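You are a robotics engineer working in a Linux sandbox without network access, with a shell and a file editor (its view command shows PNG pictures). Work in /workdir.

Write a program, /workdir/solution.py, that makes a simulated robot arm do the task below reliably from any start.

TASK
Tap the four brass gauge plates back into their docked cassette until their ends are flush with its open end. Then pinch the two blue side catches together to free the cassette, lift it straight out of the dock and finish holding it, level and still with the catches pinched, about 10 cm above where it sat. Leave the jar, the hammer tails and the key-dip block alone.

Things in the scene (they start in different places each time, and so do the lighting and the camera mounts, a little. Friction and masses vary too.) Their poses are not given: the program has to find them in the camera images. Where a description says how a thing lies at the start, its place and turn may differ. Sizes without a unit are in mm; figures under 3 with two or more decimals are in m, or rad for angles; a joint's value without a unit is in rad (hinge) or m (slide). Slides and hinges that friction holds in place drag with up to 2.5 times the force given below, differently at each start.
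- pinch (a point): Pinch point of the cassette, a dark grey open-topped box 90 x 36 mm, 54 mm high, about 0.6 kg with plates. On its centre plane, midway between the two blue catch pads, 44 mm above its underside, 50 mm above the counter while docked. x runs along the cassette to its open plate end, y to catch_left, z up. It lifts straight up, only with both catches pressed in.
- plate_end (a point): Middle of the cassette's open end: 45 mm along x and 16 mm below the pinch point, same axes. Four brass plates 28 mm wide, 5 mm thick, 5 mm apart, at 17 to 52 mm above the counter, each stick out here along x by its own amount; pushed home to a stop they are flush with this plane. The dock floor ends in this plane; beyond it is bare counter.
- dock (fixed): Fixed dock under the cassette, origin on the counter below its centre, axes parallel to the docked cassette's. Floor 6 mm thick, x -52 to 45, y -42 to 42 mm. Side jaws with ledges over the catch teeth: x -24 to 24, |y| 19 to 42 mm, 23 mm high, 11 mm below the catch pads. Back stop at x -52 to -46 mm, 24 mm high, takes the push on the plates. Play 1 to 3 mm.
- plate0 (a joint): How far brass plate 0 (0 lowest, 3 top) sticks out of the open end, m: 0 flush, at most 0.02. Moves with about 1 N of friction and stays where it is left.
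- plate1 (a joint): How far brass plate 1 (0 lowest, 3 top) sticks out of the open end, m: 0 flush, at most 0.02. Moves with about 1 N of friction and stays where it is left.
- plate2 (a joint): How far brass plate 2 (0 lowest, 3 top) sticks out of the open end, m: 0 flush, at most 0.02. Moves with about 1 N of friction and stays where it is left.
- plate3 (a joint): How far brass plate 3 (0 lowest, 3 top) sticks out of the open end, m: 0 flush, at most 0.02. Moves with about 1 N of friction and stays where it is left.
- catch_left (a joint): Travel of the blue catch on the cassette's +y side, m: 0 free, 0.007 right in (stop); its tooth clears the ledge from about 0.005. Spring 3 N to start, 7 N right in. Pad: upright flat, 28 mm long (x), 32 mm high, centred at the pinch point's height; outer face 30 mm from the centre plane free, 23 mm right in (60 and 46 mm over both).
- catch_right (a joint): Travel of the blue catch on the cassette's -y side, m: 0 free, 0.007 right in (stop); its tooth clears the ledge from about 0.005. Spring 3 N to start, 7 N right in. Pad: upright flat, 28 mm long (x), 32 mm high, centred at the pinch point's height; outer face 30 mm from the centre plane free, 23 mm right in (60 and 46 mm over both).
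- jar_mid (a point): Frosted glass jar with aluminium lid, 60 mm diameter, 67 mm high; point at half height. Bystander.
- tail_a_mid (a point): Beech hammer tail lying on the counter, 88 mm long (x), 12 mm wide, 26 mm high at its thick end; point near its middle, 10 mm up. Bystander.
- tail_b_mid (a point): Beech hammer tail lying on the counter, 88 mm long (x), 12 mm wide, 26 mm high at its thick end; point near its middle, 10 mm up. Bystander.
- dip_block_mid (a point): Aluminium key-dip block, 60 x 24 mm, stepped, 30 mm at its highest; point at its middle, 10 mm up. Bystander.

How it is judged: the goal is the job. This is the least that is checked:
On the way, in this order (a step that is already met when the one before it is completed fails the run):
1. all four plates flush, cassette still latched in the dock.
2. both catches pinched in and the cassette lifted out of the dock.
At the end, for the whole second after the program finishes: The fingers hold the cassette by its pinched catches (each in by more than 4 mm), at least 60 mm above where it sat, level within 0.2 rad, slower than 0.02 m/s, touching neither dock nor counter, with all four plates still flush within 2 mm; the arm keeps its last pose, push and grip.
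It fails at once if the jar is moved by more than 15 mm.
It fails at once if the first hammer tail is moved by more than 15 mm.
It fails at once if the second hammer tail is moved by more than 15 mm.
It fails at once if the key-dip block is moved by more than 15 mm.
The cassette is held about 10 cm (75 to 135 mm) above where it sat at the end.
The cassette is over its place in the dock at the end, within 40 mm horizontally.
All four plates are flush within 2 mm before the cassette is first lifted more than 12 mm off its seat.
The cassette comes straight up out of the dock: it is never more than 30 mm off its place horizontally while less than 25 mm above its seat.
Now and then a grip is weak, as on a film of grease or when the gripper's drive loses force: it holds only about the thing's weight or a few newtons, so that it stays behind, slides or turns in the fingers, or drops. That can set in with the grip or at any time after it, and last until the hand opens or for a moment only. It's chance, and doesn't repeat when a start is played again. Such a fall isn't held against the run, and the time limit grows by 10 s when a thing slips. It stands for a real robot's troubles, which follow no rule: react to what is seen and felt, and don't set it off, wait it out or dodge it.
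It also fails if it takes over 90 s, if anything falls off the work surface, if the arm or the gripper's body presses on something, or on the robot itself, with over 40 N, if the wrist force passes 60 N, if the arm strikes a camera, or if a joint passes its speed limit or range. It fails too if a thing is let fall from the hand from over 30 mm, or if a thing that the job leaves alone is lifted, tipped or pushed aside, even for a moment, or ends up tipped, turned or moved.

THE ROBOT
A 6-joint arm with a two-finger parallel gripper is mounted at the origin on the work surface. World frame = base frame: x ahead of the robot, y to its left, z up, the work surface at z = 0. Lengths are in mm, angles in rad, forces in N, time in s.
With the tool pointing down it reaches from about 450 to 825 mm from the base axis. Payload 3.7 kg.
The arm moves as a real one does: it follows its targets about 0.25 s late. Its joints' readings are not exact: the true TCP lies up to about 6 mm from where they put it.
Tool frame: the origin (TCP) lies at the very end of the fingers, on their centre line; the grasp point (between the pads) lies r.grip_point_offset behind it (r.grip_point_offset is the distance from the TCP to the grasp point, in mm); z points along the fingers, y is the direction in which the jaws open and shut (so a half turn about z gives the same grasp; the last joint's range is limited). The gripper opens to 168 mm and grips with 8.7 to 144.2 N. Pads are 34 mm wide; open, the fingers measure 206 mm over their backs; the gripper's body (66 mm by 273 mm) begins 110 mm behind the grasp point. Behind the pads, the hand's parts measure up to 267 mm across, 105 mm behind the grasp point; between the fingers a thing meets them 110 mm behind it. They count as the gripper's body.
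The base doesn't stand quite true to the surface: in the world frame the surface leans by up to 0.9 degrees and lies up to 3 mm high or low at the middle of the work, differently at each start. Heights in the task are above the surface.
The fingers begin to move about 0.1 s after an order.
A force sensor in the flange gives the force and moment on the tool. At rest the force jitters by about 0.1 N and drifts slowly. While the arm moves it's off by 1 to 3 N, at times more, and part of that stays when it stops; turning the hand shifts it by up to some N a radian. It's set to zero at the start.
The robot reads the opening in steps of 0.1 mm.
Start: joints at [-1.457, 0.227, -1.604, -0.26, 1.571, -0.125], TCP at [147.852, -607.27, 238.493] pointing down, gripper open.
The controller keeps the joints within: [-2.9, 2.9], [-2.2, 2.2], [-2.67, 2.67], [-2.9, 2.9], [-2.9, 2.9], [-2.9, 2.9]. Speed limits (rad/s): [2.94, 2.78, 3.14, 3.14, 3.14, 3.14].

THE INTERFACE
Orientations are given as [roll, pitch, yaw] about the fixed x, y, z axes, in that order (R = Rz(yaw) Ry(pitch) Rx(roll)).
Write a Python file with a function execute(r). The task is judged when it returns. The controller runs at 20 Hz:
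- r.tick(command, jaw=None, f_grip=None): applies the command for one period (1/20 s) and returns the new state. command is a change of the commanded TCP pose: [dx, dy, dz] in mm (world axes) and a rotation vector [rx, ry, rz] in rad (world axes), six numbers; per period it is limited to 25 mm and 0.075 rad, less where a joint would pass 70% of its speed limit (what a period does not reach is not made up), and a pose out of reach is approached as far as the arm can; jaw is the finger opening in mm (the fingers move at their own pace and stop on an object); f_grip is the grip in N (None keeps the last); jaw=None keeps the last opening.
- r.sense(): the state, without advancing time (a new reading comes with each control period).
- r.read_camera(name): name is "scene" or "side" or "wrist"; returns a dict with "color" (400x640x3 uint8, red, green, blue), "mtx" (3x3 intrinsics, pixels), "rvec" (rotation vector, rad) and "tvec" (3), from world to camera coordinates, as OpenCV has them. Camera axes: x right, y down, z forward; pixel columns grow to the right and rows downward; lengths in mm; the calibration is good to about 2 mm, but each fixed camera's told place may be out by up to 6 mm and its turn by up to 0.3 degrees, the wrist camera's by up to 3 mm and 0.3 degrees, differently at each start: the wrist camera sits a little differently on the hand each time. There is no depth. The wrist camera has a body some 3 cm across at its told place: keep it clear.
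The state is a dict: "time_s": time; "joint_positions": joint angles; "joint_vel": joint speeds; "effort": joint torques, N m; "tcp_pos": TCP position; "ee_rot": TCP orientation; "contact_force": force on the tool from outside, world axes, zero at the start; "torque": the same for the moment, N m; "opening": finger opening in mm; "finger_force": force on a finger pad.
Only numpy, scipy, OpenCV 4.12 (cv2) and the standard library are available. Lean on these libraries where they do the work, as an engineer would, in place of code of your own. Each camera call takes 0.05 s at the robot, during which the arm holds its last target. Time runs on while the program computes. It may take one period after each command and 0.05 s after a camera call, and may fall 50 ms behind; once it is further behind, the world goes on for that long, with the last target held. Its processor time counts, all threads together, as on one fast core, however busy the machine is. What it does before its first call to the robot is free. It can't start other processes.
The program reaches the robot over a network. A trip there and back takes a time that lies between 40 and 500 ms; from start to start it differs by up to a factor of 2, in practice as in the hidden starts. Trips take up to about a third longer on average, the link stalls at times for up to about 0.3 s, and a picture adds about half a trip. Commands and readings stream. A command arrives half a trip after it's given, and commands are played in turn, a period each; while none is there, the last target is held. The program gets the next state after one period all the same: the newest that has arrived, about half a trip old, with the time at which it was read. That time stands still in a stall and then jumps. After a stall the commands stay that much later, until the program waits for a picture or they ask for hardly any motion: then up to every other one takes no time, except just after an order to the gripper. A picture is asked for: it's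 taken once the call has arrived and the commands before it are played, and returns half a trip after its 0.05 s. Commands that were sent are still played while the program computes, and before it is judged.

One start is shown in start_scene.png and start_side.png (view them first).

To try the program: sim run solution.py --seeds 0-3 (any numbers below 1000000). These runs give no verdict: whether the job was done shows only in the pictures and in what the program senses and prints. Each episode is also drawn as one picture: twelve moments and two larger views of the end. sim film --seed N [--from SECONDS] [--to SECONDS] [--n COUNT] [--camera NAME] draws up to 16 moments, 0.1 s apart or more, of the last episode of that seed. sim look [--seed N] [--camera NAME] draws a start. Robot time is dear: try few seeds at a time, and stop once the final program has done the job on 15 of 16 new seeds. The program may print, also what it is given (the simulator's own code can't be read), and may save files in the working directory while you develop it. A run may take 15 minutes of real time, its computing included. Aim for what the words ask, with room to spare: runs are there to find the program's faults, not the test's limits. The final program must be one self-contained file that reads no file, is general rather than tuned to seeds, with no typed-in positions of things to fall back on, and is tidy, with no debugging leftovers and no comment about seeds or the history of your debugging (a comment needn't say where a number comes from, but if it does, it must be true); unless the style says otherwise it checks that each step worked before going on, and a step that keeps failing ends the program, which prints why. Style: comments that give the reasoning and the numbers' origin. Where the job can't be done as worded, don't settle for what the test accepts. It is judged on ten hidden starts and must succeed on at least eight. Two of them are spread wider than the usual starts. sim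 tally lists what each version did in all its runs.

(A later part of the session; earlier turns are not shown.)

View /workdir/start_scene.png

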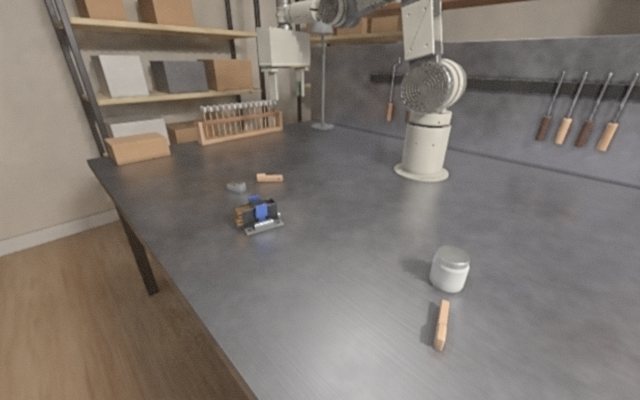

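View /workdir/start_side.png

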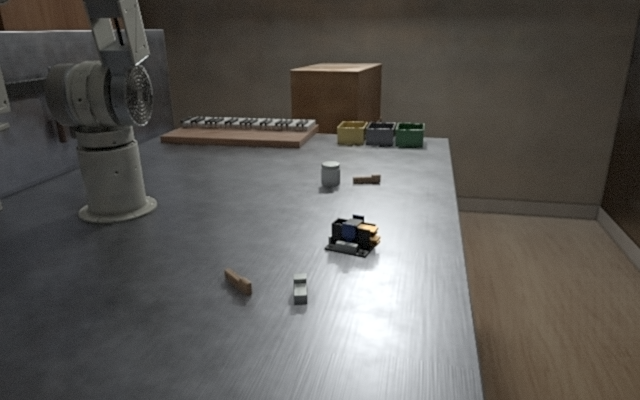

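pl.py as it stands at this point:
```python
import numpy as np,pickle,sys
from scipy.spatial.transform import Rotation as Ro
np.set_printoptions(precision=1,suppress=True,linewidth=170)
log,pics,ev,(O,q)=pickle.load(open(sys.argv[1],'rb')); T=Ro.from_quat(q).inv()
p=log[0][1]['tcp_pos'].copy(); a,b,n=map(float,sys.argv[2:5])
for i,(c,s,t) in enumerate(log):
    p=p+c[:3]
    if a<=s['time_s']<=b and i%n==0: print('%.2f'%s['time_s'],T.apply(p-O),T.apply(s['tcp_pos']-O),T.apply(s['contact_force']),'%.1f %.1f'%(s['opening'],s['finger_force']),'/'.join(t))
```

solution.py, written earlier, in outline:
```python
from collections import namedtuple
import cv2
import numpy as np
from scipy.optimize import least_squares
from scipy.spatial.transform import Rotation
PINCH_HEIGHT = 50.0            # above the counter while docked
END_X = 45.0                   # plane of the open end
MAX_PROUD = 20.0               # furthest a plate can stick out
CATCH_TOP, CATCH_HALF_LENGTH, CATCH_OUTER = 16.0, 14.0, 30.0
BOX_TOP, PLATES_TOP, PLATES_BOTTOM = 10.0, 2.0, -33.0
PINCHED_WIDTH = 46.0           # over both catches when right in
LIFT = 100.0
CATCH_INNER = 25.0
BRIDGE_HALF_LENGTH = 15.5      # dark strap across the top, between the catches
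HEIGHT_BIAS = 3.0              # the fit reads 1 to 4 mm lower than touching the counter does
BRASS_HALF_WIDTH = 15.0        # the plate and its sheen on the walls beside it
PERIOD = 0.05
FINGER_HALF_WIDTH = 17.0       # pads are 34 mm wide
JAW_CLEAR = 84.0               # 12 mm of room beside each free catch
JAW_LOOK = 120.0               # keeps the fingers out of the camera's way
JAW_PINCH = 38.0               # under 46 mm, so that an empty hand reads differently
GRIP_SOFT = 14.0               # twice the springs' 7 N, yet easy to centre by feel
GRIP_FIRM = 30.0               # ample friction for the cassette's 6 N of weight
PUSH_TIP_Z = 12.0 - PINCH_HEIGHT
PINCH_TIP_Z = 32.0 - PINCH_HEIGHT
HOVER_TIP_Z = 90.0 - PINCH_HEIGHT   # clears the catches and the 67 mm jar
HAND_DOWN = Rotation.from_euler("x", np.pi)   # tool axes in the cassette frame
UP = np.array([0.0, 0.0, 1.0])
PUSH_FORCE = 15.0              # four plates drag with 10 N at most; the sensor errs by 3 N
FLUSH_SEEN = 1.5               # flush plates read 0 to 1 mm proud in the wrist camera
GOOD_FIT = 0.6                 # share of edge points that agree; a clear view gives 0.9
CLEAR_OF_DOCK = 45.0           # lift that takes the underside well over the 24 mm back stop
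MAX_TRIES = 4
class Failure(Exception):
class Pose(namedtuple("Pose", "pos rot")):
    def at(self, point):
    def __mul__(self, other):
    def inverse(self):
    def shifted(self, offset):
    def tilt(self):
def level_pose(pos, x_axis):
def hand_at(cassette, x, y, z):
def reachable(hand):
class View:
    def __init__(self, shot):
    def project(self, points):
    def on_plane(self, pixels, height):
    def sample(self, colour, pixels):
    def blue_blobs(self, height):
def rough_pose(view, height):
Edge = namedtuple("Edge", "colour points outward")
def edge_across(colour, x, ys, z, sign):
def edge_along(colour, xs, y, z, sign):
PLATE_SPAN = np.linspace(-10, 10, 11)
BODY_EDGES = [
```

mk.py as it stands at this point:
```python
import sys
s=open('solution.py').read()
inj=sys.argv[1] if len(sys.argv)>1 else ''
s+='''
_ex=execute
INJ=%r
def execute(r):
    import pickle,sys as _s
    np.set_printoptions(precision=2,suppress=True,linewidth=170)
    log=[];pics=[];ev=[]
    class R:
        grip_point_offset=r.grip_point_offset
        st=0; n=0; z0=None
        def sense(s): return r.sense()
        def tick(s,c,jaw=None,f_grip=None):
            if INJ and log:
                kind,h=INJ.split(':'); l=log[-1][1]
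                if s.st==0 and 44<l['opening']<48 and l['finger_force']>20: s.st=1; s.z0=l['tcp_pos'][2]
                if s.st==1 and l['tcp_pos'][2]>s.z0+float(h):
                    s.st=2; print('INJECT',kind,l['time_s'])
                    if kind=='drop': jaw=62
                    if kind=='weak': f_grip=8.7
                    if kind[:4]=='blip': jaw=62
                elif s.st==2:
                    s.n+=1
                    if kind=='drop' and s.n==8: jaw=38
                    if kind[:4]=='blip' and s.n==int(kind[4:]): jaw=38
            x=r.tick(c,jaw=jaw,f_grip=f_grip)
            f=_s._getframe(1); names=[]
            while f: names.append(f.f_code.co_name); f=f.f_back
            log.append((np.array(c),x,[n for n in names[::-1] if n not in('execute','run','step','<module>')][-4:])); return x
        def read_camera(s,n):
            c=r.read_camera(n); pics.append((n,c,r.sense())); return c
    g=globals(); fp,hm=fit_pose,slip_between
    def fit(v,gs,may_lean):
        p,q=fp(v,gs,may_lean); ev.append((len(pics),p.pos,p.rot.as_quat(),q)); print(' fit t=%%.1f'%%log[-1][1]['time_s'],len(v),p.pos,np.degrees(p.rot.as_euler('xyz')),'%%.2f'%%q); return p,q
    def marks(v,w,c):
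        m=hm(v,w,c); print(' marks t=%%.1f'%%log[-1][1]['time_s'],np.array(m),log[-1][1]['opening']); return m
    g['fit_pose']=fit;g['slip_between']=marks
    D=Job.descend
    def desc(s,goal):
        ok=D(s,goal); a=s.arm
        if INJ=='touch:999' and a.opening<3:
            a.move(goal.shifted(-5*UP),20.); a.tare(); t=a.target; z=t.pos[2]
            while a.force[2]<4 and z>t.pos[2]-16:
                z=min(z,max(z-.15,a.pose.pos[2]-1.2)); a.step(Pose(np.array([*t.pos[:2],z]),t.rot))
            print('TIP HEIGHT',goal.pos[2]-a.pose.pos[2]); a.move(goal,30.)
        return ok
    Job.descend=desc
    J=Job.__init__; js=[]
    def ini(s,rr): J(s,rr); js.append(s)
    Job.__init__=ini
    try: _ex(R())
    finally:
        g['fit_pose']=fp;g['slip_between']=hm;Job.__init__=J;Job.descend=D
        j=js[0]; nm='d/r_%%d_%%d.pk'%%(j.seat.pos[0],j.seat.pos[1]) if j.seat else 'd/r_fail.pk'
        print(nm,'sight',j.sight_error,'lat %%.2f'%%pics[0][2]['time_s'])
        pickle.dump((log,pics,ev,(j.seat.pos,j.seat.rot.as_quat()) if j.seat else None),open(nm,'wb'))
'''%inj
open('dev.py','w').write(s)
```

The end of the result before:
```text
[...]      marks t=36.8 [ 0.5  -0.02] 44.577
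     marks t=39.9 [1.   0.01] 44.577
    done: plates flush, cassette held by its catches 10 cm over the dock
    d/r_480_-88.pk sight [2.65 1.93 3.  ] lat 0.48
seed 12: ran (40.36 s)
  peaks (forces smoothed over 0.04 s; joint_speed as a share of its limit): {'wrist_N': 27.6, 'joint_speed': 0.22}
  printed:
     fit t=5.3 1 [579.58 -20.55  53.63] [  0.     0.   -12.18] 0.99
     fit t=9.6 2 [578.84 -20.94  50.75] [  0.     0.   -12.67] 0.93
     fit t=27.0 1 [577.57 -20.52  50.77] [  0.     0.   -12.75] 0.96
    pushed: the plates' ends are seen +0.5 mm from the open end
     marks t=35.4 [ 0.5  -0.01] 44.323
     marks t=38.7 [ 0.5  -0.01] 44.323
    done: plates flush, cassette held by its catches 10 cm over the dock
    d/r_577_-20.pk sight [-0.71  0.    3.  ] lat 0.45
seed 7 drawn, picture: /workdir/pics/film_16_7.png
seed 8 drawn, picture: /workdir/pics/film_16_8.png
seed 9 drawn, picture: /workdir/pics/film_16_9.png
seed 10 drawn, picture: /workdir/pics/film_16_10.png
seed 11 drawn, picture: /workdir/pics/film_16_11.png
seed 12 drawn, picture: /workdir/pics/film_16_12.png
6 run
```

```bash
cd /workdir; python3 - <<'E'
m=open('mk.py').read()
m=m.replace("""            if INJ and log:
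                kind,h=INJ.split(':'); l=log[-1][1]""","""            if s.st==2 and log[-1][1]['opening']>80: s.st=0; s.n=0; s.k+=1
            if INJ and log and s.k<len(INJ.split(',')):
                kind,h=INJ.split(',')[s.k].split(':'); l=log[-1][1]""").replace("st=0; n=0; z0","k=0; st=0; n=0; z0")
open('mk.py','w').write(m)
E
python3 mk.py blip3:3,blip2:60; sim run dev.py --seeds 13;python3 mk.py drop:15; sim run dev.py --seeds 14
```

```text
seed 13: ran (43.84 s)
  peaks (forces smoothed over 0.04 s; joint_speed as a share of its limit): {'wrist_N': 31.4, 'joint_speed': 0.22}
  printed:
     fit t=5.4 1 [589.24 -36.88  49.16] [  0.     0.   -14.59] 1.00
     fit t=10.0 2 [588.16 -36.47  47.86] [  0.     0.   -14.98] 0.93
     fit t=27.6 1 [586.3  -36.01  46.73] [  0.     0.   -14.96] 1.00
    pushed: the plates' ends are seen +0.5 mm from the open end
    INJECT blip3 38.9083
    lift stopped: fingers 50.9 mm apart, 7 N on the wrist
    stopped: the arm cannot get to its target
    d/r_586_-36.pk sight [-0.43  2.52  3.  ] lat 0.48
seed 13 drawn, picture: /workdir/pics/film_17_13.png
1 run
seed 14: stopped at 90.00 s: out of time (90.0 s)
  peaks (forces smoothed over 0.04 s; joint_speed as a share of its limit): {'wrist_N': 34.46, 'joint_speed': 0.21}
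  printed:
     fit t=5.8 1 [535.62  25.69  50.43] [ 0.    0.   13.78] 1.00
     fit t=10.4 2 [535.33  25.34  48.46] [ 0.    0.   13.09] 0.90
     fit t=27.6 1 [533.77  24.95  47.68] [ 0.    0.   12.84] 0.99
    pushed: the plates' ends are seen +0.5 mm from the open end
     marks t=36.6 [0.5 0. ] 44.323
    INJECT drop 37.5583
    lift stopped: fingers 54.2 mm apart, 7 N on the wrist
     fit t=45.2 2 [534.62  12.41  33.82] [ 0.    0.   14.39] 0.56
     fit t=45.2 2 [536.52  15.93  53.55] [18.18  4.87 13.66] 0.92
    the cassette has come to rest out of its seat
     marks t=54.2 [0.5 0. ] 44.704
     marks t=56.7 [0. 0.] 44.704
     fit t=68.0 2 [537.66  24.91  48.36] [ 0.    0.   13.25] 0.98
     fit t=86.2 1 [533.78  24.08  46.94] [ 0.    0.   13.06] 0.88
    pushed: the plates' ends are seen +0.5 mm from the open end
    d/r_533_24.pk sight [1.3 0.  3. ] lat 0.57
seed 14 drawn, picture: /workdir/pics/film_18_14.png
1 run
```

```bash
cd /workdir; python3 pl.py d/r_586_-36.pk 37 68 3; echo; python3 pl.py d/r_533_24.pk 37 90 6; sim film --seed 14 --from 37 --to 67 --n 16 --camera side;  sim film --seed 13 --from 38.5 --to 42 --n 8 --camera side; python3 -c "
import pickle,cv2,numpy as np
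from solution import *
log,pics,ev,_=pickle.load(open('d/r_533_24.pk','rb'))
n,p,q,_=ev[-3]; c=Pose(p,Rotation.from_quat(q)); v=View(pics[n-2][1]); print(plates_proud(v,c), c.inverse().at(v.camera.pos))
W=[c['color'] for n,c,s in pics if n=='wrist']
cv2.imwrite('m.png',np.vstack([np.hstack([cv2.resize(w[90:290,240:420,::-1],None,fx=2.5,fy=2.5,interpolation=cv2.INTER_CUBIC) for w in W[k:k+4]]) for k in (6,10)]))
"
```

View /workdir/m.png

```text
37.91 [ -0.4   2.5 -14.5] [ -0.    1.4 -14.2] [-0.6 -1.2 10.1] 44.7 30.0 lift/rise_to/move/follow
37.98 [ -0.1   2.5 -12.2] [ -0.    1.4 -14.2] [-0.5 -0.9 10.1] 44.7 30.0 lift/rise_to/move/follow
38.19 [ 0.2  2.5 -8.9] [ -0.    1.4 -14.2] [-0.3 -1.1 10.1] 44.7 30.0 lift/rise_to/move/follow
38.37 [ 0.5  2.5 -6.1] [ -0.    1.4 -14.2] [-0.4 -0.6 10.6] 44.7 30.0 lift/rise_to/move/follow
38.51 [ 0.6  2.5 -5. ] [ -0.    1.4 -14.2] [ 0.5 -1.1 10.6] 44.7 30.0 lift/rise_to/move/follow
38.62 [ 0.6  2.5 -5. ] [ -0.5   1.3 -14.1] [ 6.9  0.2 -0.2] 44.6 29.9 lift/rise_to/move/settle
38.77 [ 0.6  2.5 -5. ] [ -0.6   1.3 -12.4] [11.5 -0.7 -7.5] 44.4 29.9 lift/rise_to/move/settle
38.96 [ 0.6  2.5 -5. ] [-0.5  1.3 -9.2] [ 8.9 -1.1 -7.2] 44.4 29.9 lift/rise_to/move/settle
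39.08 [ 0.6  2.5 -5. ] [-0.4  1.3 -7.7] [ 7.4 -1.5 -7. ] 44.4 29.9 lift/rise_to/move/settle
39.19 [ 0.6  2.5 -5. ] [-0.4  1.3 -6.9] [ 7.5 -1.4 -7. ] 44.4 29.9 lift/rise_to/move/settle
39.37 [ 0.6  2.5 -5. ] [-0.4  1.3 -6.4] [ 6.8 -1.5 -7.3] 44.4 29.9 lift/rise_to/move/settle
39.56 [ 0.6  2.5 -5. ] [-0.5  1.5 -6.3] [ 4.3  2.2 -4.9] 50.9 4.1 lift/rise_to/move/settle
39.66 [ 0.5  2.5 -6.2] [-0.5  1.5 -6. ] [ 2.  -2.2 -4.8] 59.3 3.2 lift/lower/move/follow
39.87 [ -0.    2.5 -10.9] [-0.1  1.9 -5.3] [ 1.2 -2.2 -6.3] 43.9 29.9 lift/lower/move/follow
40.00 [ -0.4   2.5 -14.7] [ 0.2  2.  -5. ] [ 1.3 -2.2 -5.7] 43.9 29.9 lift/lower/move/follow
40.16 [ -0.4   2.5 -15. ] [ 0.3  2.1 -4.8] [ 1.5 -1.9 -5.8] 45.0 14.1 lift/lower/move/settle
40.31 [ -0.4   2.5 -15. ] [ 0.5  2.2 -4.6] [ 1.4 -1.8 -5.8] 45.1 14.0 lift/lower/move/settle
40.47 [ -0.4   2.5 -15. ] [ 1.9  2.4 -5.1] [ 1.9 -2.2 -5.2] 45.1 14.0 lift/lower/move/settle
40.58 [ -0.4   2.5 -15. ] [ 3.4  2.5 -6.4] [-4.4 -2.5 25.2] 45.6 14.0 lift/lower/move/settle
40.76 [ -0.4   2.5 -15. ] [ 4.4  2.6 -8.1] [-3.2 -4.1 27.1] 45.6 14.0 lift/lower/move/settle
40.90 [ -0.4   2.5 -15. ] [ 4.6  2.6 -8.9] [-2.3 -4.5 27.8] 45.6 14.0 lift/lower/move/settle
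41.07 [ -0.4   2.5 -15. ] [ 4.7  2.6 -9.2] [-2.2 -4.4 28.4] 45.7 14.1 lift/lower/move/settle
41.20 [ -0.4   2.5 -15. ] [ 4.7  2.6 -9.3] [-4.  -4.2 29.8] 45.7 14.0 lift/lower/move/settle
41.37 [ -0.4   2.5 -15. ] [ 4.8  2.6 -9.3] [-4.  -3.9 29.3] 45.7 13.9 lift/lower/move/settle
41.48 [ -0.4   2.5 -15. ] [ 4.8  2.6 -9.3] [-4.  -4.3 29.9] 45.7 14.0 lift/lower/move/settle
41.64 [ -0.4   2.5 -15. ] [ 4.8  2.6 -9.3] [-4.  -4.2 30.4] 45.7 14.0 lift/lower/move/settle
41.72 [ -0.4   2.5 -15. ] [ 4.8  2.6 -9.3] [-4.5 -4.1 29.8] 45.7 14.0 lift/lower/move/settle
41.93 [ -0.4   2.5 -15. ] [ 4.8  2.6 -9.3] [-4.4 -4.1 30.1] 45.7 14.0 lift/lower/move/settle
42.11 [ -0.4   2.5 -15. ] [ 4.8  2.6 -9.3] [-4.1 -4.  30.5] 45.7 14.0 lift/lower/move/settle

37.18 [ 2.3  0.8 21.4] [ 2.1  0.8 -4.6] [ 0.6  5.1 -8. ] 44.3 29.9 lift/rise_to/move/follow
37.51 [ 2.3  0.8 46.5] [ 2.1 -0.2 -0.1] [ 0.5  0.4 -7.2] 44.4 29.9 lift/rise_to/move/follow
37.74 [ 2.3  0.8 69.6] [ 2.3 -0.  10.7] [ 1.1  0.1 -6.8] 44.4 29.9 lift/rise_to/move/follow
38.11 [ 2.3  0.8 83.3] [ 2.5  0.3 35.7] [ 0.7 -0.6 -7. ] 44.4 29.9 lift/rise_to/move/follow
38.40 [ 2.3  0.8 81.1] [ 3.4  0.  59.2] [ 0.5 -0.2 -0.1] 61.5 0.0 set_down/lower/move/follow
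38.72 [ 2.5  0.8 54.8] [ 2.7  0.2 77.2] [ 1.4 -0.2  0.4] 47.6 0.0 set_down/lower/move/follow
38.90 [ 2.6  0.8 49.4] [ 2.5  0.3 82.7] [0.7 0.3 0.2] 38.2 0.0 main/find_again/wait_jaws
39.28 [ 2.6  0.8 49.4] [ 3.   0.1 71.1] [0.7 0.1 0.6] 38.0 0.0 main/find_again/wait_jaws
39.59 [ 2.6  0.8 49.4] [ 2.   0.5 52.3] [ 1.4  0.1 -0.5] 63.8 0.0 main/find_again/wait_jaws
39.84 [ 2.6  0.8 65.1] [ 2.8  0.2 51.2] [ 1.  -0.2  0.2] 93.2 0.0 main/find_again/move/follow
40.21 [ 2.6  0.8 65.1] [ 2.6  0.3 50.1] [ 0.4 -0.4 -0. ] 94.0 0.0 main/find_again/move/settle
40.48 [ 2.6  0.8 65.1] [ 1.7  0.6 56.5] [ 0.3  0.5 -0.2] 94.0 0.0 main/find_again/move/settle
40.80 [ 2.6  0.8 65.1] [ 2.5  0.3 64.5] [ 0.9 -0.3 -0.3] 94.0 0.0 main/find_again/set_jaws
41.11 [-38.9 -13.2  65.1] [ 2.4  0.4 65.3] [ 1.1  0.2 -0.3] 94.0 0.0 two_views/look_from/move/follow
41.38 [-41.1 -13.9  65.1] [ 2.5  0.3 65.9] [ 1.7  0.3 -0.2] 99.3 0.0 two_views/look_from/move/settle
41.71 [-41.1 -13.9  65.1] [-24.6  -9.1  66.5] [ 0.7 -1.5 -0.1] 119.9 0.0 two_views/look_from/move/settle
41.98 [-41.1 -13.9  65.1] [-38.  -13.7  66.1] [ 0.7  0.6 -0.3] 120.0 0.0 two_views/look_from/move/settle
43.04 [-33.5 -13.9  65.1] [-41.2 -14.4  65.6] [ 0.9  0.3 -0.1] 120.0 0.0 two_views/look_from/move/follow
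43.33 [ 21.9 -14.1  65.1] [-41.2 -14.4  65.6] [ 1.  -0.1 -0. ] 120.0 0.0 two_views/look_from/move/follow
43.66 [ 23.9 -14.1  65.1] [-33.8 -15.4  67.3] [-0.6 -0.4 -0.1] 120.0 0.0 two_views/look_from/move/settle
43.96 [ 23.9 -14.1  65.1] [  5.6 -15.1  65.3] [ 1.2  0.4 -1.5] 120.0 0.0 two_views/look_from/move/settle
44.22 [ 23.9 -14.1  65.1] [ 20.1 -14.7  65.6] [ 0.5  0.1 -0.5] 120.0 0.0 two_views/look_from/move/settle
45.27 [ 23.9 -14.1  65.1] [ 23.9 -14.5  65.7] [ 0.3  0.7 -0.1] 120.0 0.0 main/pinch/set_jaws
45.62 [ 13.4 -18.6  54.1] [ 23.8 -14.5  65.6] [ 0.6  0.4 -0.4] 120.0 0.0 main/pinch/move/follow
45.90 [  5.5 -21.9  45.8] [ 23.6 -14.1  65.4] [0.9 0.9 0.4] 110.4 0.0 main/pinch/move/settle
46.11 [  5.5 -21.9  45.8] [ 20.6 -14.1  61.9] [0.9 2.3 0.8] 85.3 0.0 main/pinch/move/settle
46.48 [  5.5 -21.9  45.8] [  7.9 -22.9  47.7] [ 0. -1. -1.] 83.9 0.0 main/pinch/move/settle
46.78 [  5.5 -21.9  45.8] [  5.9 -22.   46.8] [ 0.5 -0.2 -0.3] 83.9 0.0 main/pinch/move/settle
47.11 [  5.5 -21.9  45.8] [  5.5 -22.1  46.5] [ 0.4  0.5 -0.1] 83.9 0.0 desc/descend/tare/hold
47.37 [  4.7 -18.8  36.3] [  5.4 -22.3  46.4] [ 0.9 -0.2 -0.1] 83.9 0.0 desc/descend/move/follow
47.71 [  2.7 -11.6  14.4] [  5.4 -22.4  46.3] [0.9 0.1 0.1] 83.9 0.0 desc/descend/move/follow
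48.02 [ 1.1 -5.3 -4.8] [  5.5 -22.   42.8] [ 0.4 -0.1  0.2] 83.9 0.0 desc/descend/move/follow
48.23 [ 0.7 -3.9 -9.1] [  4.3 -18.   32.1] [0.9 0.1 0.8] 83.9 0.0 desc/descend/move/settle
48.59 [ 0.7 -3.9 -9.1] [ 2.  -9.7  7.7] [ 0.7  0.2 -0.7] 83.9 0.0 desc/descend/move/settle
48.91 [ 0.7 -3.9 -9.1] [ 0.8 -5.3 -5.7] [ 0.9  0.6 -0.4] 83.9 0.0 desc/descend/move/settle
49.20 [ 0.7 -3.9 -9.1] [ 0.9 -4.7 -7.8] [1.  0.7 0.1] 83.9 0.0 desc/descend/move/settle
49.49 [ 0.7 -3.9 -9.1] [ 0.7 -4.4 -8.4] [ 0.9  0.5 -0.3] 83.9 0.0 main/pinch/set_jaws
49.81 [ 0.7 -3.9 -9.1] [ 0.6 -4.4 -8.5] [ 0.4  0.  -0.4] 83.9 0.0 main/pinch/wait_jaws
50.04 [ 0.7 -3.9 -9.1] [ 0.6 -4.3 -8.6] [ 0.8  0.1 -0. ] 82.2 0.0 main/pinch/wait_jaws
50.38 [ 0.7 -3.9 -9.1] [ 0.4 -4.1 -8.8] [ 0.9 -0.8 -2.7] 46.0 13.8 main/pinch/hold
50.72 [ 0.7 -3.9 -9.1] [ 0.4 -4.1 -8.8] [ 0.7 -0.9 -2.6] 46.0 13.8 main/pinch/hold
51.02 [ 0.7 -3.9 -9.1] [ 0.4 -4.1 -8.8] [ 0.6 -1.3 -2.6] 46.0 13.8 main/pinch
51.99 [ 0.7 -3.9 -9. ] [ 0.5 -4.2 -8.8] [-0.1 -1.1  0.8] 44.8 29.5 lift/rise_to/move/follow
52.35 [ 1.2 -3.9 -4.2] [ 0.5 -4.2 -8.7] [ 0.5 -0.6  0.4] 44.8 29.5 lift/rise_to/move/follow
52.65 [ 1.7 -3.9  0.7] [ 0.5 -4.2 -8.8] [ 0.1 -0.4  0.7] 44.8 29.5 lift/rise_to/move/follow
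52.94 [ 1.7 -3.9  0.8] [ 0.3 -3.9 -6.8] [ 5.9 -0.1 -8.1] 44.7 29.4 lift/rise_to/move/settle
53.25 [ 1.7 -3.9  0.8] [ 0.7 -3.8 -1.4] [ 1.3  0.5 -6.7] 44.7 29.3 lift/rise_to/move/settle
54.32 [ 1.8 -4.2  3.1] [ 1.6 -4.4  1.3] [ 0.4  0.1 -7.4] 44.7 29.3 lift/rise_to/move/follow
54.61 [ 2.7 -7.7 25. ] [ 1.6 -4.4  1.3] [ 0.1  0.3 -7.1] 44.7 29.3 lift/rise_to/move/follow
54.91 [ 2.9 -8.6 30.1] [ 2.1 -5.7  2.8] [ 1.  -0.6 -8.2] 44.7 29.3 lift/rise_to/move/settle
55.19 [ 2.9 -8.6 30.1] [ 2.5 -7.2 16.1] [-0.7  0.5 -7. ] 44.7 29.3 lift/rise_to/move/settle
55.43 [ 2.9 -8.6 30.1] [ 3.4 -6.6 27.5] [ 0.4  1.2 -6.1] 44.7 29.3 lift/rise_to/move/settle
55.82 [ 2.9 -8.6 30.1] [ 2.7 -9.3 30. ] [ 0.9  0.3 -7. ] 44.7 29.3 lift/rise_to/move/settle
56.83 [ 2.8 -0.1 20.2] [ 2.9 -9.  30.7] [ 0.6  0.2 -6.9] 44.7 29.3 set_down/lower/move/follow
57.17 [ 2.8  0.8 19.1] [ 2.9 -9.  30.7] [ 0.7  0.2 -6.8] 44.7 29.3 set_down/lower/move/settle
57.48 [ 2.8  0.8 19.1] [ 3.6 -6.  27.9] [ 0.9  0.3 -5.5] 44.7 29.3 set_down/lower/move/settle
57.77 [ 2.8  0.8 19.1] [ 2.6 -0.4 20.4] [-0.  -0.4 -6.8] 44.7 29.3 set_down/lower/move/settle
58.05 [ 2.8  0.8 16.5] [ 2.8  0.  20.1] [ 0.5 -0.2 -6.5] 44.7 29.3 set_down/lower/move/follow
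58.36 [2.8 0.8 7.7] [ 2.8  0.3 19.7] [ 0.8  0.1 -6. ] 45.8 13.7 set_down/lower/move/follow
58.65 [ 2.8  0.8 -3.5] [ 2.9  0.3 18.5] [ 0.9 -0.3 -6.3] 45.8 13.7 set_down/lower/move/follow
58.95 [  2.8   0.8 -12.3] [ 2.8  0.3 12. ] [-0.   0.2 -6.7] 45.8 13.7 set_down/lower/move/follow
59.27 [  2.8   0.8 -14.9] [2.7 0.4 1.2] [ 0.2 -0.1 -6.4] 45.8 13.7 set_down/lower/move/settle
59.55 [  2.8   0.8 -14.9] [ 6.   1.4 -5. ] [-5.3 11.4 25.5] 46.7 14.0 set_down/lower/move/settle
59.84 [  2.8   0.8 -14.9] [ 7.2  1.8 -9.4] [-2.9 10.7 30.4] 46.9 14.0 set_down/lower/move/settle
60.12 [  2.8   0.8 -14.9] [  7.4   1.8 -10.3] [-3.6 10.9 30.7] 46.9 14.0 set_down/lower/move/settle
60.48 [  2.8   0.8 -14.9] [  7.5   1.9 -10.4] [-4.3 11.8 32.4] 47.0 14.0 set_down/lower/move/settle
60.76 [  2.8   0.8 -14.9] [  7.5   1.9 -10.4] [-4.7 11.7 32.3] 47.0 14.0 set_down/lower/move/settle
61.07 [  2.8   0.8 -14.9] [  7.5   1.9 -10.4] [-5.  11.3 32.2] 47.0 14.0 set_down/lower/move/settle
61.34 [  2.8   0.8 -14.9] [  7.5   1.9 -10.4] [-4.8 11.4 31.8] 47.0 14.0 main/find_again/wait_jaws
61.62 [  2.8   0.8 -14.9] [  7.5   1.9 -10.4] [-4.8 11.5 31.8] 47.0 14.0 main/find_again/wait_jaws
61.97 [  2.8   0.8 -14.9] [  3.8   1.2 -13.7] [ 0.6  4.1 -0.9] 71.5 1.7 main/find_again/wait_jaws
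62.26 [2.8 0.8 8.5] [  3.    0.5 -14.3] [ 1.1 -0.1  0.1] 93.9 0.0 main/find_again/move/follow
62.57 [ 2.8  0.8 63.5] [  2.8   0.4 -14.4] [ 1.1 -0.4  0.4] 94.0 0.0 main/find_again/move/follow
62.85 [ 2.8  0.8 65.1] [-0.1  1.3 -8.9] [ 1.2  0.3 -1.7] 94.0 0.0 main/find_again/move/settle
63.17 [ 2.8  0.8 65.1] [ 3.9 -0.  44.1] [-0.3  0.4  1.6] 94.0 0.0 main/find_again/move/settle
63.47 [ 2.8  0.8 65.1] [ 2.7  0.4 61.7] [ 0.8  0.2 -0.7] 94.0 0.0 main/find_again/move/settle
63.77 [-24.   -8.2  65.1] [ 2.5  0.5 64.5] [ 0.3 -0.1 -0.1] 94.0 0.0 two_views/look_from/move/follow
64.08 [-41.1 -13.9  65.1] [ 2.7  0.4 65.4] [ 0.4 -0.1 -0.6] 94.2 0.0 two_views/look_from/move/settle
64.36 [-41.1 -13.9  65.1] [-13.3  -4.6  64.9] [ 0.6  0.1 -1.3] 119.5 0.0 two_views/look_from/move/settle
64.65 [-41.1 -13.9  65.1] [-35.4 -13.5  67.1] [ 0.5 -0.4  1. ] 120.0 0.0 two_views/look_from/move/settle
65.67 [-41.1 -13.9  65.1] [-41.2 -14.4  65.6] [0.6 0.1 0. ] 120.0 0.0 find_again/two_views/look_from/look
65.92 [  7.7 -14.1  65.1] [-41.2 -14.4  65.7] [0.7 0.1 0.1] 120.0 0.0 two_views/look_from/move/follow
66.25 [ 23.9 -14.1  65.1] [-41.2 -14.4  65.6] [0.1 0.3 0.2] 120.0 0.0 two_views/look_from/move/settle
66.58 [ 23.9 -14.1  65.1] [-12.2 -15.5  67. ] [ 0.2 -0.5 -0.4] 120.0 0.0 two_views/look_from/move/settle
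66.83 [ 23.9 -14.1  65.1] [ 14.4 -14.6  64.2] [ 1.6 -0.1 -0.5] 120.0 0.0 two_views/look_from/move/settle
67.19 [ 23.9 -14.1  65.1] [ 23.1 -14.8  66.3] [0.6 0.1 0.1] 120.0 0.0 two_views/look_from/move/settle
68.26 [ 44.7 -10.   58.6] [ 23.9 -14.5  65.7] [ 0.5 -0.1  0.1] 120.0 0.0 make_flush/push_plates/move/follow
68.56 [93.6 -0.4 43.4] [ 23.9 -14.5  65.7] [ 0.  -0.1  0.2] 120.0 0.0 make_flush/push_plates/move/follow
68.85 [95.1 -0.1 43. ] [ 31.6 -13.5  64.7] [-0.7  0.4  0.3] 87.8 0.0 make_flush/push_plates/move/settle
69.19 [95.1 -0.1 43. ] [76.4 -4.1 48.4] [ 1.8  0.3 -0.6] 34.5 0.0 make_flush/push_plates/move/settle
69.42 [95.1 -0.1 43. ] [90.4 -1.1 44.1] [ 1.9 -0.1  0.2] 2.2 0.0 make_flush/push_plates/move/settle
69.75 [95.1 -0.1 43. ] [94.6 -0.9 44.3] [ 0.5 -0.1  0.1] 0.5 0.0 desc/descend/tare/hold
70.08 [95.1 -0.1 37.4] [95.  -0.6 43.7] [ 0.3 -0.5 -0.1] 0.5 0.0 desc/descend/move/follow
70.37 [95.1 -0.1 18.4] [95.  -0.5 43.6] [ 0.3 -0.3  0.4] 0.5 0.0 desc/descend/move/follow
70.67 [95.1 -0.1 -6.4] [95.9 -0.8 41.1] [ 0.9 -0.2  0.5] 0.5 0.0 desc/descend/move/follow
70.98 [ 95.1  -0.1 -27. ] [95.4 -0.6 28.5] [ 0.1 -0.6  0.3] 0.5 0.0 desc/descend/move/follow
71.28 [ 95.1  -0.1 -35. ] [95.1 -0.5  6.5] [ 1.  -0.5 -0.2] 0.5 0.0 desc/descend/move/follow
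71.55 [ 95.1  -0.1 -35. ] [ 95.   -0.5 -13.9] [-0.1 -0.  -0.4] 0.5 0.0 desc/descend/move/settle
71.88 [ 95.1  -0.1 -35. ] [ 94.9  -0.5 -30.1] [ 0.6  0.3 -0.5] 0.5 0.0 desc/descend/move/settle
72.12 [ 95.1  -0.1 -35. ] [ 95.2  -0.6 -33.2] [ 0.4 -0.1  0.3] 0.5 0.0 desc/descend/move/settle
72.38 [ 95.1  -0.1 -35. ] [ 95.2  -0.6 -34. ] [ 0.7 -0.1  0.2] 0.5 0.0 make_flush/push_plates/tare/hold
72.78 [ 92.8  -0.1 -35. ] [ 95.   -0.5 -34.4] [ 0.6 -0.1  0. ] 0.5 0.0 make_flush/push_plates/move/follow
73.08 [ 83.1  -0.1 -35. ] [ 95.   -0.5 -34.4] [ 1.  -0.3  0.2] 0.5 0.0 make_flush/push_plates/move/follow
73.37 [ 73.4  -0.1 -35. ] [ 93.8  -0.2 -35.3] [0.7 0.1 0.5] 0.5 0.0 make_flush/push_plates/move/follow
73.61 [ 71.1  -0.1 -35. ] [ 89.3   0.1 -34.8] [ 1.2  0.3 -0.2] 0.5 0.0 make_flush/push_plates/move/settle
73.99 [ 71.1  -0.1 -35. ] [ 77.3  -0.6 -34.3] [ 1.1 -0.3 -0. ] 0.5 0.0 make_flush/push_plates/move/settle
74.26 [ 71.1  -0.1 -35. ] [ 72.5  -0.6 -34.4] [ 1.5 -0.1  0.3] 0.5 0.0 make_flush/push_plates/move/settle
74.53 [ 69.1  -0.1 -35. ] [ 71.3  -0.5 -34.5] [ 0.9 -0.1  0. ] 0.5 0.0 main/make_flush/push_plates/press
74.88 [ 68.6  -0.1 -35. ] [ 71.1  -0.5 -34.5] [0.9 0.1 0.1] 0.5 0.0 main/make_flush/push_plates/press
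75.08 [ 68.   -0.1 -35. ] [ 70.5  -0.5 -34.5] [ 0.9 -0.2 -0.1] 0.5 0.0 main/make_flush/push_plates/press
75.44 [ 66.5  -0.1 -35. ] [ 68.9  -0.5 -34.4] [ 2.1  0.  -1.6] 0.5 0.6 main/make_flush/push_plates/press
75.76 [ 65.9  -0.1 -35. ] [ 68.3  -0.5 -34.4] [ 2.4  0.1 -1.2] 0.5 0.6 main/make_flush/push_plates/press
76.08 [ 64.9  -0.1 -35. ] [ 67.1  -0.5 -34.4] [ 2.3  0.2 -0.9] 0.5 0.6 main/make_flush/push_plates/press
76.28 [ 64.   -0.1 -35. ] [ 66.3  -0.5 -34.4] [ 2.3  0.3 -0.9] 0.5 0.6 main/make_flush/push_plates/press
76.68 [ 62.9  -0.1 -35. ] [ 65.3  -0.5 -34.4] [ 3.3  0.2 -1.8] 0.5 1.3 main/make_flush/push_plates/press
76.99 [ 61.9  -0.1 -35. ] [ 64.2  -0.5 -34.5] [ 3.3 -0.6 -1.7] 0.5 1.3 main/make_flush/push_plates/press
77.28 [ 61.3  -0.1 -35. ] [ 63.6  -0.6 -34.1] [ 6.8 -0.  -2.8] 0.5 2.9 main/make_flush/push_plates/press
77.56 [ 60.9  -0.1 -35. ] [ 63.4  -0.6 -33.7] [11.2  0.  -3.7] 0.5 5.0 main/make_flush/push_plates/press
77.83 [ 60.9  -0.1 -35. ] [ 63.4  -0.6 -33.1] [14.8 -0.4 -3.8] 0.5 6.8 main/make_flush/push_plates/press
78.19 [ 60.9  -0.1 -35. ] [ 63.4  -0.5 -32.6] [17.4 -0.5 -3.8] 0.5 8.2 make_flush/push_plates/rock/follow
78.47 [ 61.2  -0.1 -34.7] [ 63.4  -0.5 -32.5] [18.1 -0.5 -4.7] 0.5 8.5 make_flush/push_plates/rock/follow
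78.76 [ 61.5  -0.1 -34.5] [ 63.4  -0.5 -32.4] [18.  -0.3 -4.9] 0.5 8.5 make_flush/push_plates/rock/follow
79.06 [ 61.2  -0.1 -34.8] [ 63.4  -0.5 -32.3] [16.7 -0.7 -4.4] 0.5 7.9 make_flush/push_plates/rock/follow
79.36 [ 60.5  -0.1 -35.2] [ 63.6  -0.5 -32. ] [15.9  0.2 -3.8] 0.5 7.5 make_flush/push_plates/rock/follow
79.68 [ 60.2  -0.1 -35.4] [ 63.6  -0.5 -32. ] [19.3 -0.6 -2. ] 0.5 9.4 make_flush/push_plates/rock/follow
79.97 [ 60.5  -0.1 -35.2] [ 63.3  -0.6 -32.6] [21.1 -0.6 -3.4] 0.5 10.1 make_flush/push_plates/rock/follow
80.28 [ 60.8  -0.1 -35. ] [ 63.2  -0.5 -32.6] [22.5 -0.9 -5.5] 0.5 10.9 make_flush/push_plates/rock/follow
80.51 [ 60.9  -0.1 -35. ] [ 63.2  -0.5 -32.6] [23.9 -0.7 -6.2] 0.5 11.4 make_flush/push_plates/rock/hold
80.78 [ 60.9  -0.1 -35. ] [ 63.2  -0.6 -32.6] [19.8 -0.4 -5.9] 0.5 9.6 make_flush/push_plates/rock/hold
81.17 [ 63.6  -0.1 -35. ] [ 63.3  -0.5 -32.5] [18.4 -0.8 -4.2] 0.5 8.9 make_flush/push_plates/move/follow
81.48 [ 71.9  -0.1 -35. ] [ 63.3  -0.5 -32.5] [17.6 -0.8 -3.6] 0.5 8.6 make_flush/push_plates/move/settle
81.77 [ 71.9  -0.1 -35. ] [ 63.4  -0.6 -32.5] [12.3 -0.5 -3.4] 0.5 6.1 make_flush/push_plates/move/settle
82.07 [ 71.9  -0.1 -35. ] [ 68.5  -1.1 -34.5] [ 0.7 -0.2 -0. ] 0.5 0.0 make_flush/push_plates/move/settle
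82.38 [ 71.9  -0.1 -12.2] [ 71.4  -0.6 -34.4] [ 0.  0. -0.] 0.5 0.0 make_flush/push_plates/move/follow
82.67 [71.9 -0.1 41.4] [ 71.7  -0.6 -34.4] [-0.2 -0.1 -0.1] 0.5 0.0 make_flush/push_plates/move/follow
82.97 [71.9 -0.1 43. ] [ 70.   -0.1 -25.7] [ 0.3 -0.4 -2.5] 0.5 0.0 make_flush/push_plates/move/settle
83.29 [71.9 -0.1 43. ] [73.9 -1.3 27.2] [ 0.9 -0.4  0.9] 0.5 0.0 make_flush/push_plates/move/settle
83.58 [71.9 -0.1 43. ] [71.7 -0.6 40.1] [ 1.2 -0.1 -0.8] 0.5 0.0 make_flush/push_plates/move/settle
83.88 [44.6 -3.8 42.3] [71.6 -0.5 42.6] [ 0.7 -0.1 -0.2] 0.5 0.0 make_flush/look_from/move/follow
84.14 [-19.2 -12.5  40.5] [71.7 -0.5 43.3] [ 0.7 -0.3 -0.2] 0.5 0.0 make_flush/look_from/move/follow
84.46 [-37.3 -15.   40. ] [57.3 -1.7 42.4] [1.2 0.3 0.7] 41.8 0.0 make_flush/look_from/move/settle
84.78 [-37.3 -15.   40. ] [ 6.8 -9.9 43.2] [ 1.4 -0.4  0.8] 83.2 0.0 make_flush/look_from/move/settle
85.09 [-37.3 -15.   40. ] [-26.9 -14.5  42.3] [0.6 0.3 0. ] 83.9 0.0 make_flush/look_from/move/settle
85.38 [-37.3 -15.   40. ] [-35.7 -15.1  40.4] [ 0.8 -0.4 -0.6] 83.9 0.0 make_flush/look_from/move/settle
86.41 [-18.   -7.5  41.5] [-37.3 -15.4  40.5] [ 1.2 -0.2 -0.3] 83.9 0.0 main/pinch/move/follow
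86.75 [ 1.3 -0.  43. ] [-37.3 -15.4  40.6] [ 1.3  0.3 -0.3] 83.9 0.0 main/pinch/move/settle
87.00 [ 1.3 -0.  43. ] [-29.  -13.5  42.5] [-0.5 -1.  -0.3] 83.9 0.0 main/pinch/move/settle
87.35 [ 1.3 -0.  43. ] [-3.4 -1.7 42.4] [0.7 0.1 0.1] 83.9 0.0 main/pinch/move/settle
87.63 [ 1.3 -0.  43. ] [ 0.6 -0.9 43.8] [ 0.4  0.1 -0.5] 83.9 0.0 desc/descend/tare/hold
87.92 [ 1.3 -0.  40.4] [ 1.1 -0.5 43.6] [-0.1  0.4 -0.7] 83.9 0.0 desc/descend/move/follow
88.20 [ 1.3  0.  22.2] [ 1.2 -0.4 43.6] [ 0.3  0.4 -0.3] 83.9 0.0 desc/descend/move/follow
88.53 [ 1.3 -0.  -1.7] [ 1.5 -0.5 43. ] [ 0.1 -0.3 -0.6] 83.9 0.0 desc/descend/move/follow
88.84 [  1.3  -0.  -14.7] [ 1.6 -0.5 31.3] [ 0.6 -0.3  1.1] 83.9 0.0 desc/descend/move/follow
89.04 [  1.3  -0.  -15. ] [ 1.4 -0.5 18.2] [0.9 0.4 0.3] 83.9 0.0 desc/descend/move/settle
89.44 [  1.3  -0.  -15. ] [ 1.  -0.4 -7.7] [ 0.6 -0.  -0.4] 83.9 0.0 desc/descend/move/settle
89.71 [  1.3  -0.  -15. ] [  1.4  -0.5 -12.8] [ 0.9 -0.  -0.2] 83.9 0.0 desc/descend/move/settle
picture: /workdir/pics/part_0_14.png
picture: /workdir/pics/part_1_13.png
5.75 [ 20.24465771  96.52422882 265.79764752]
```

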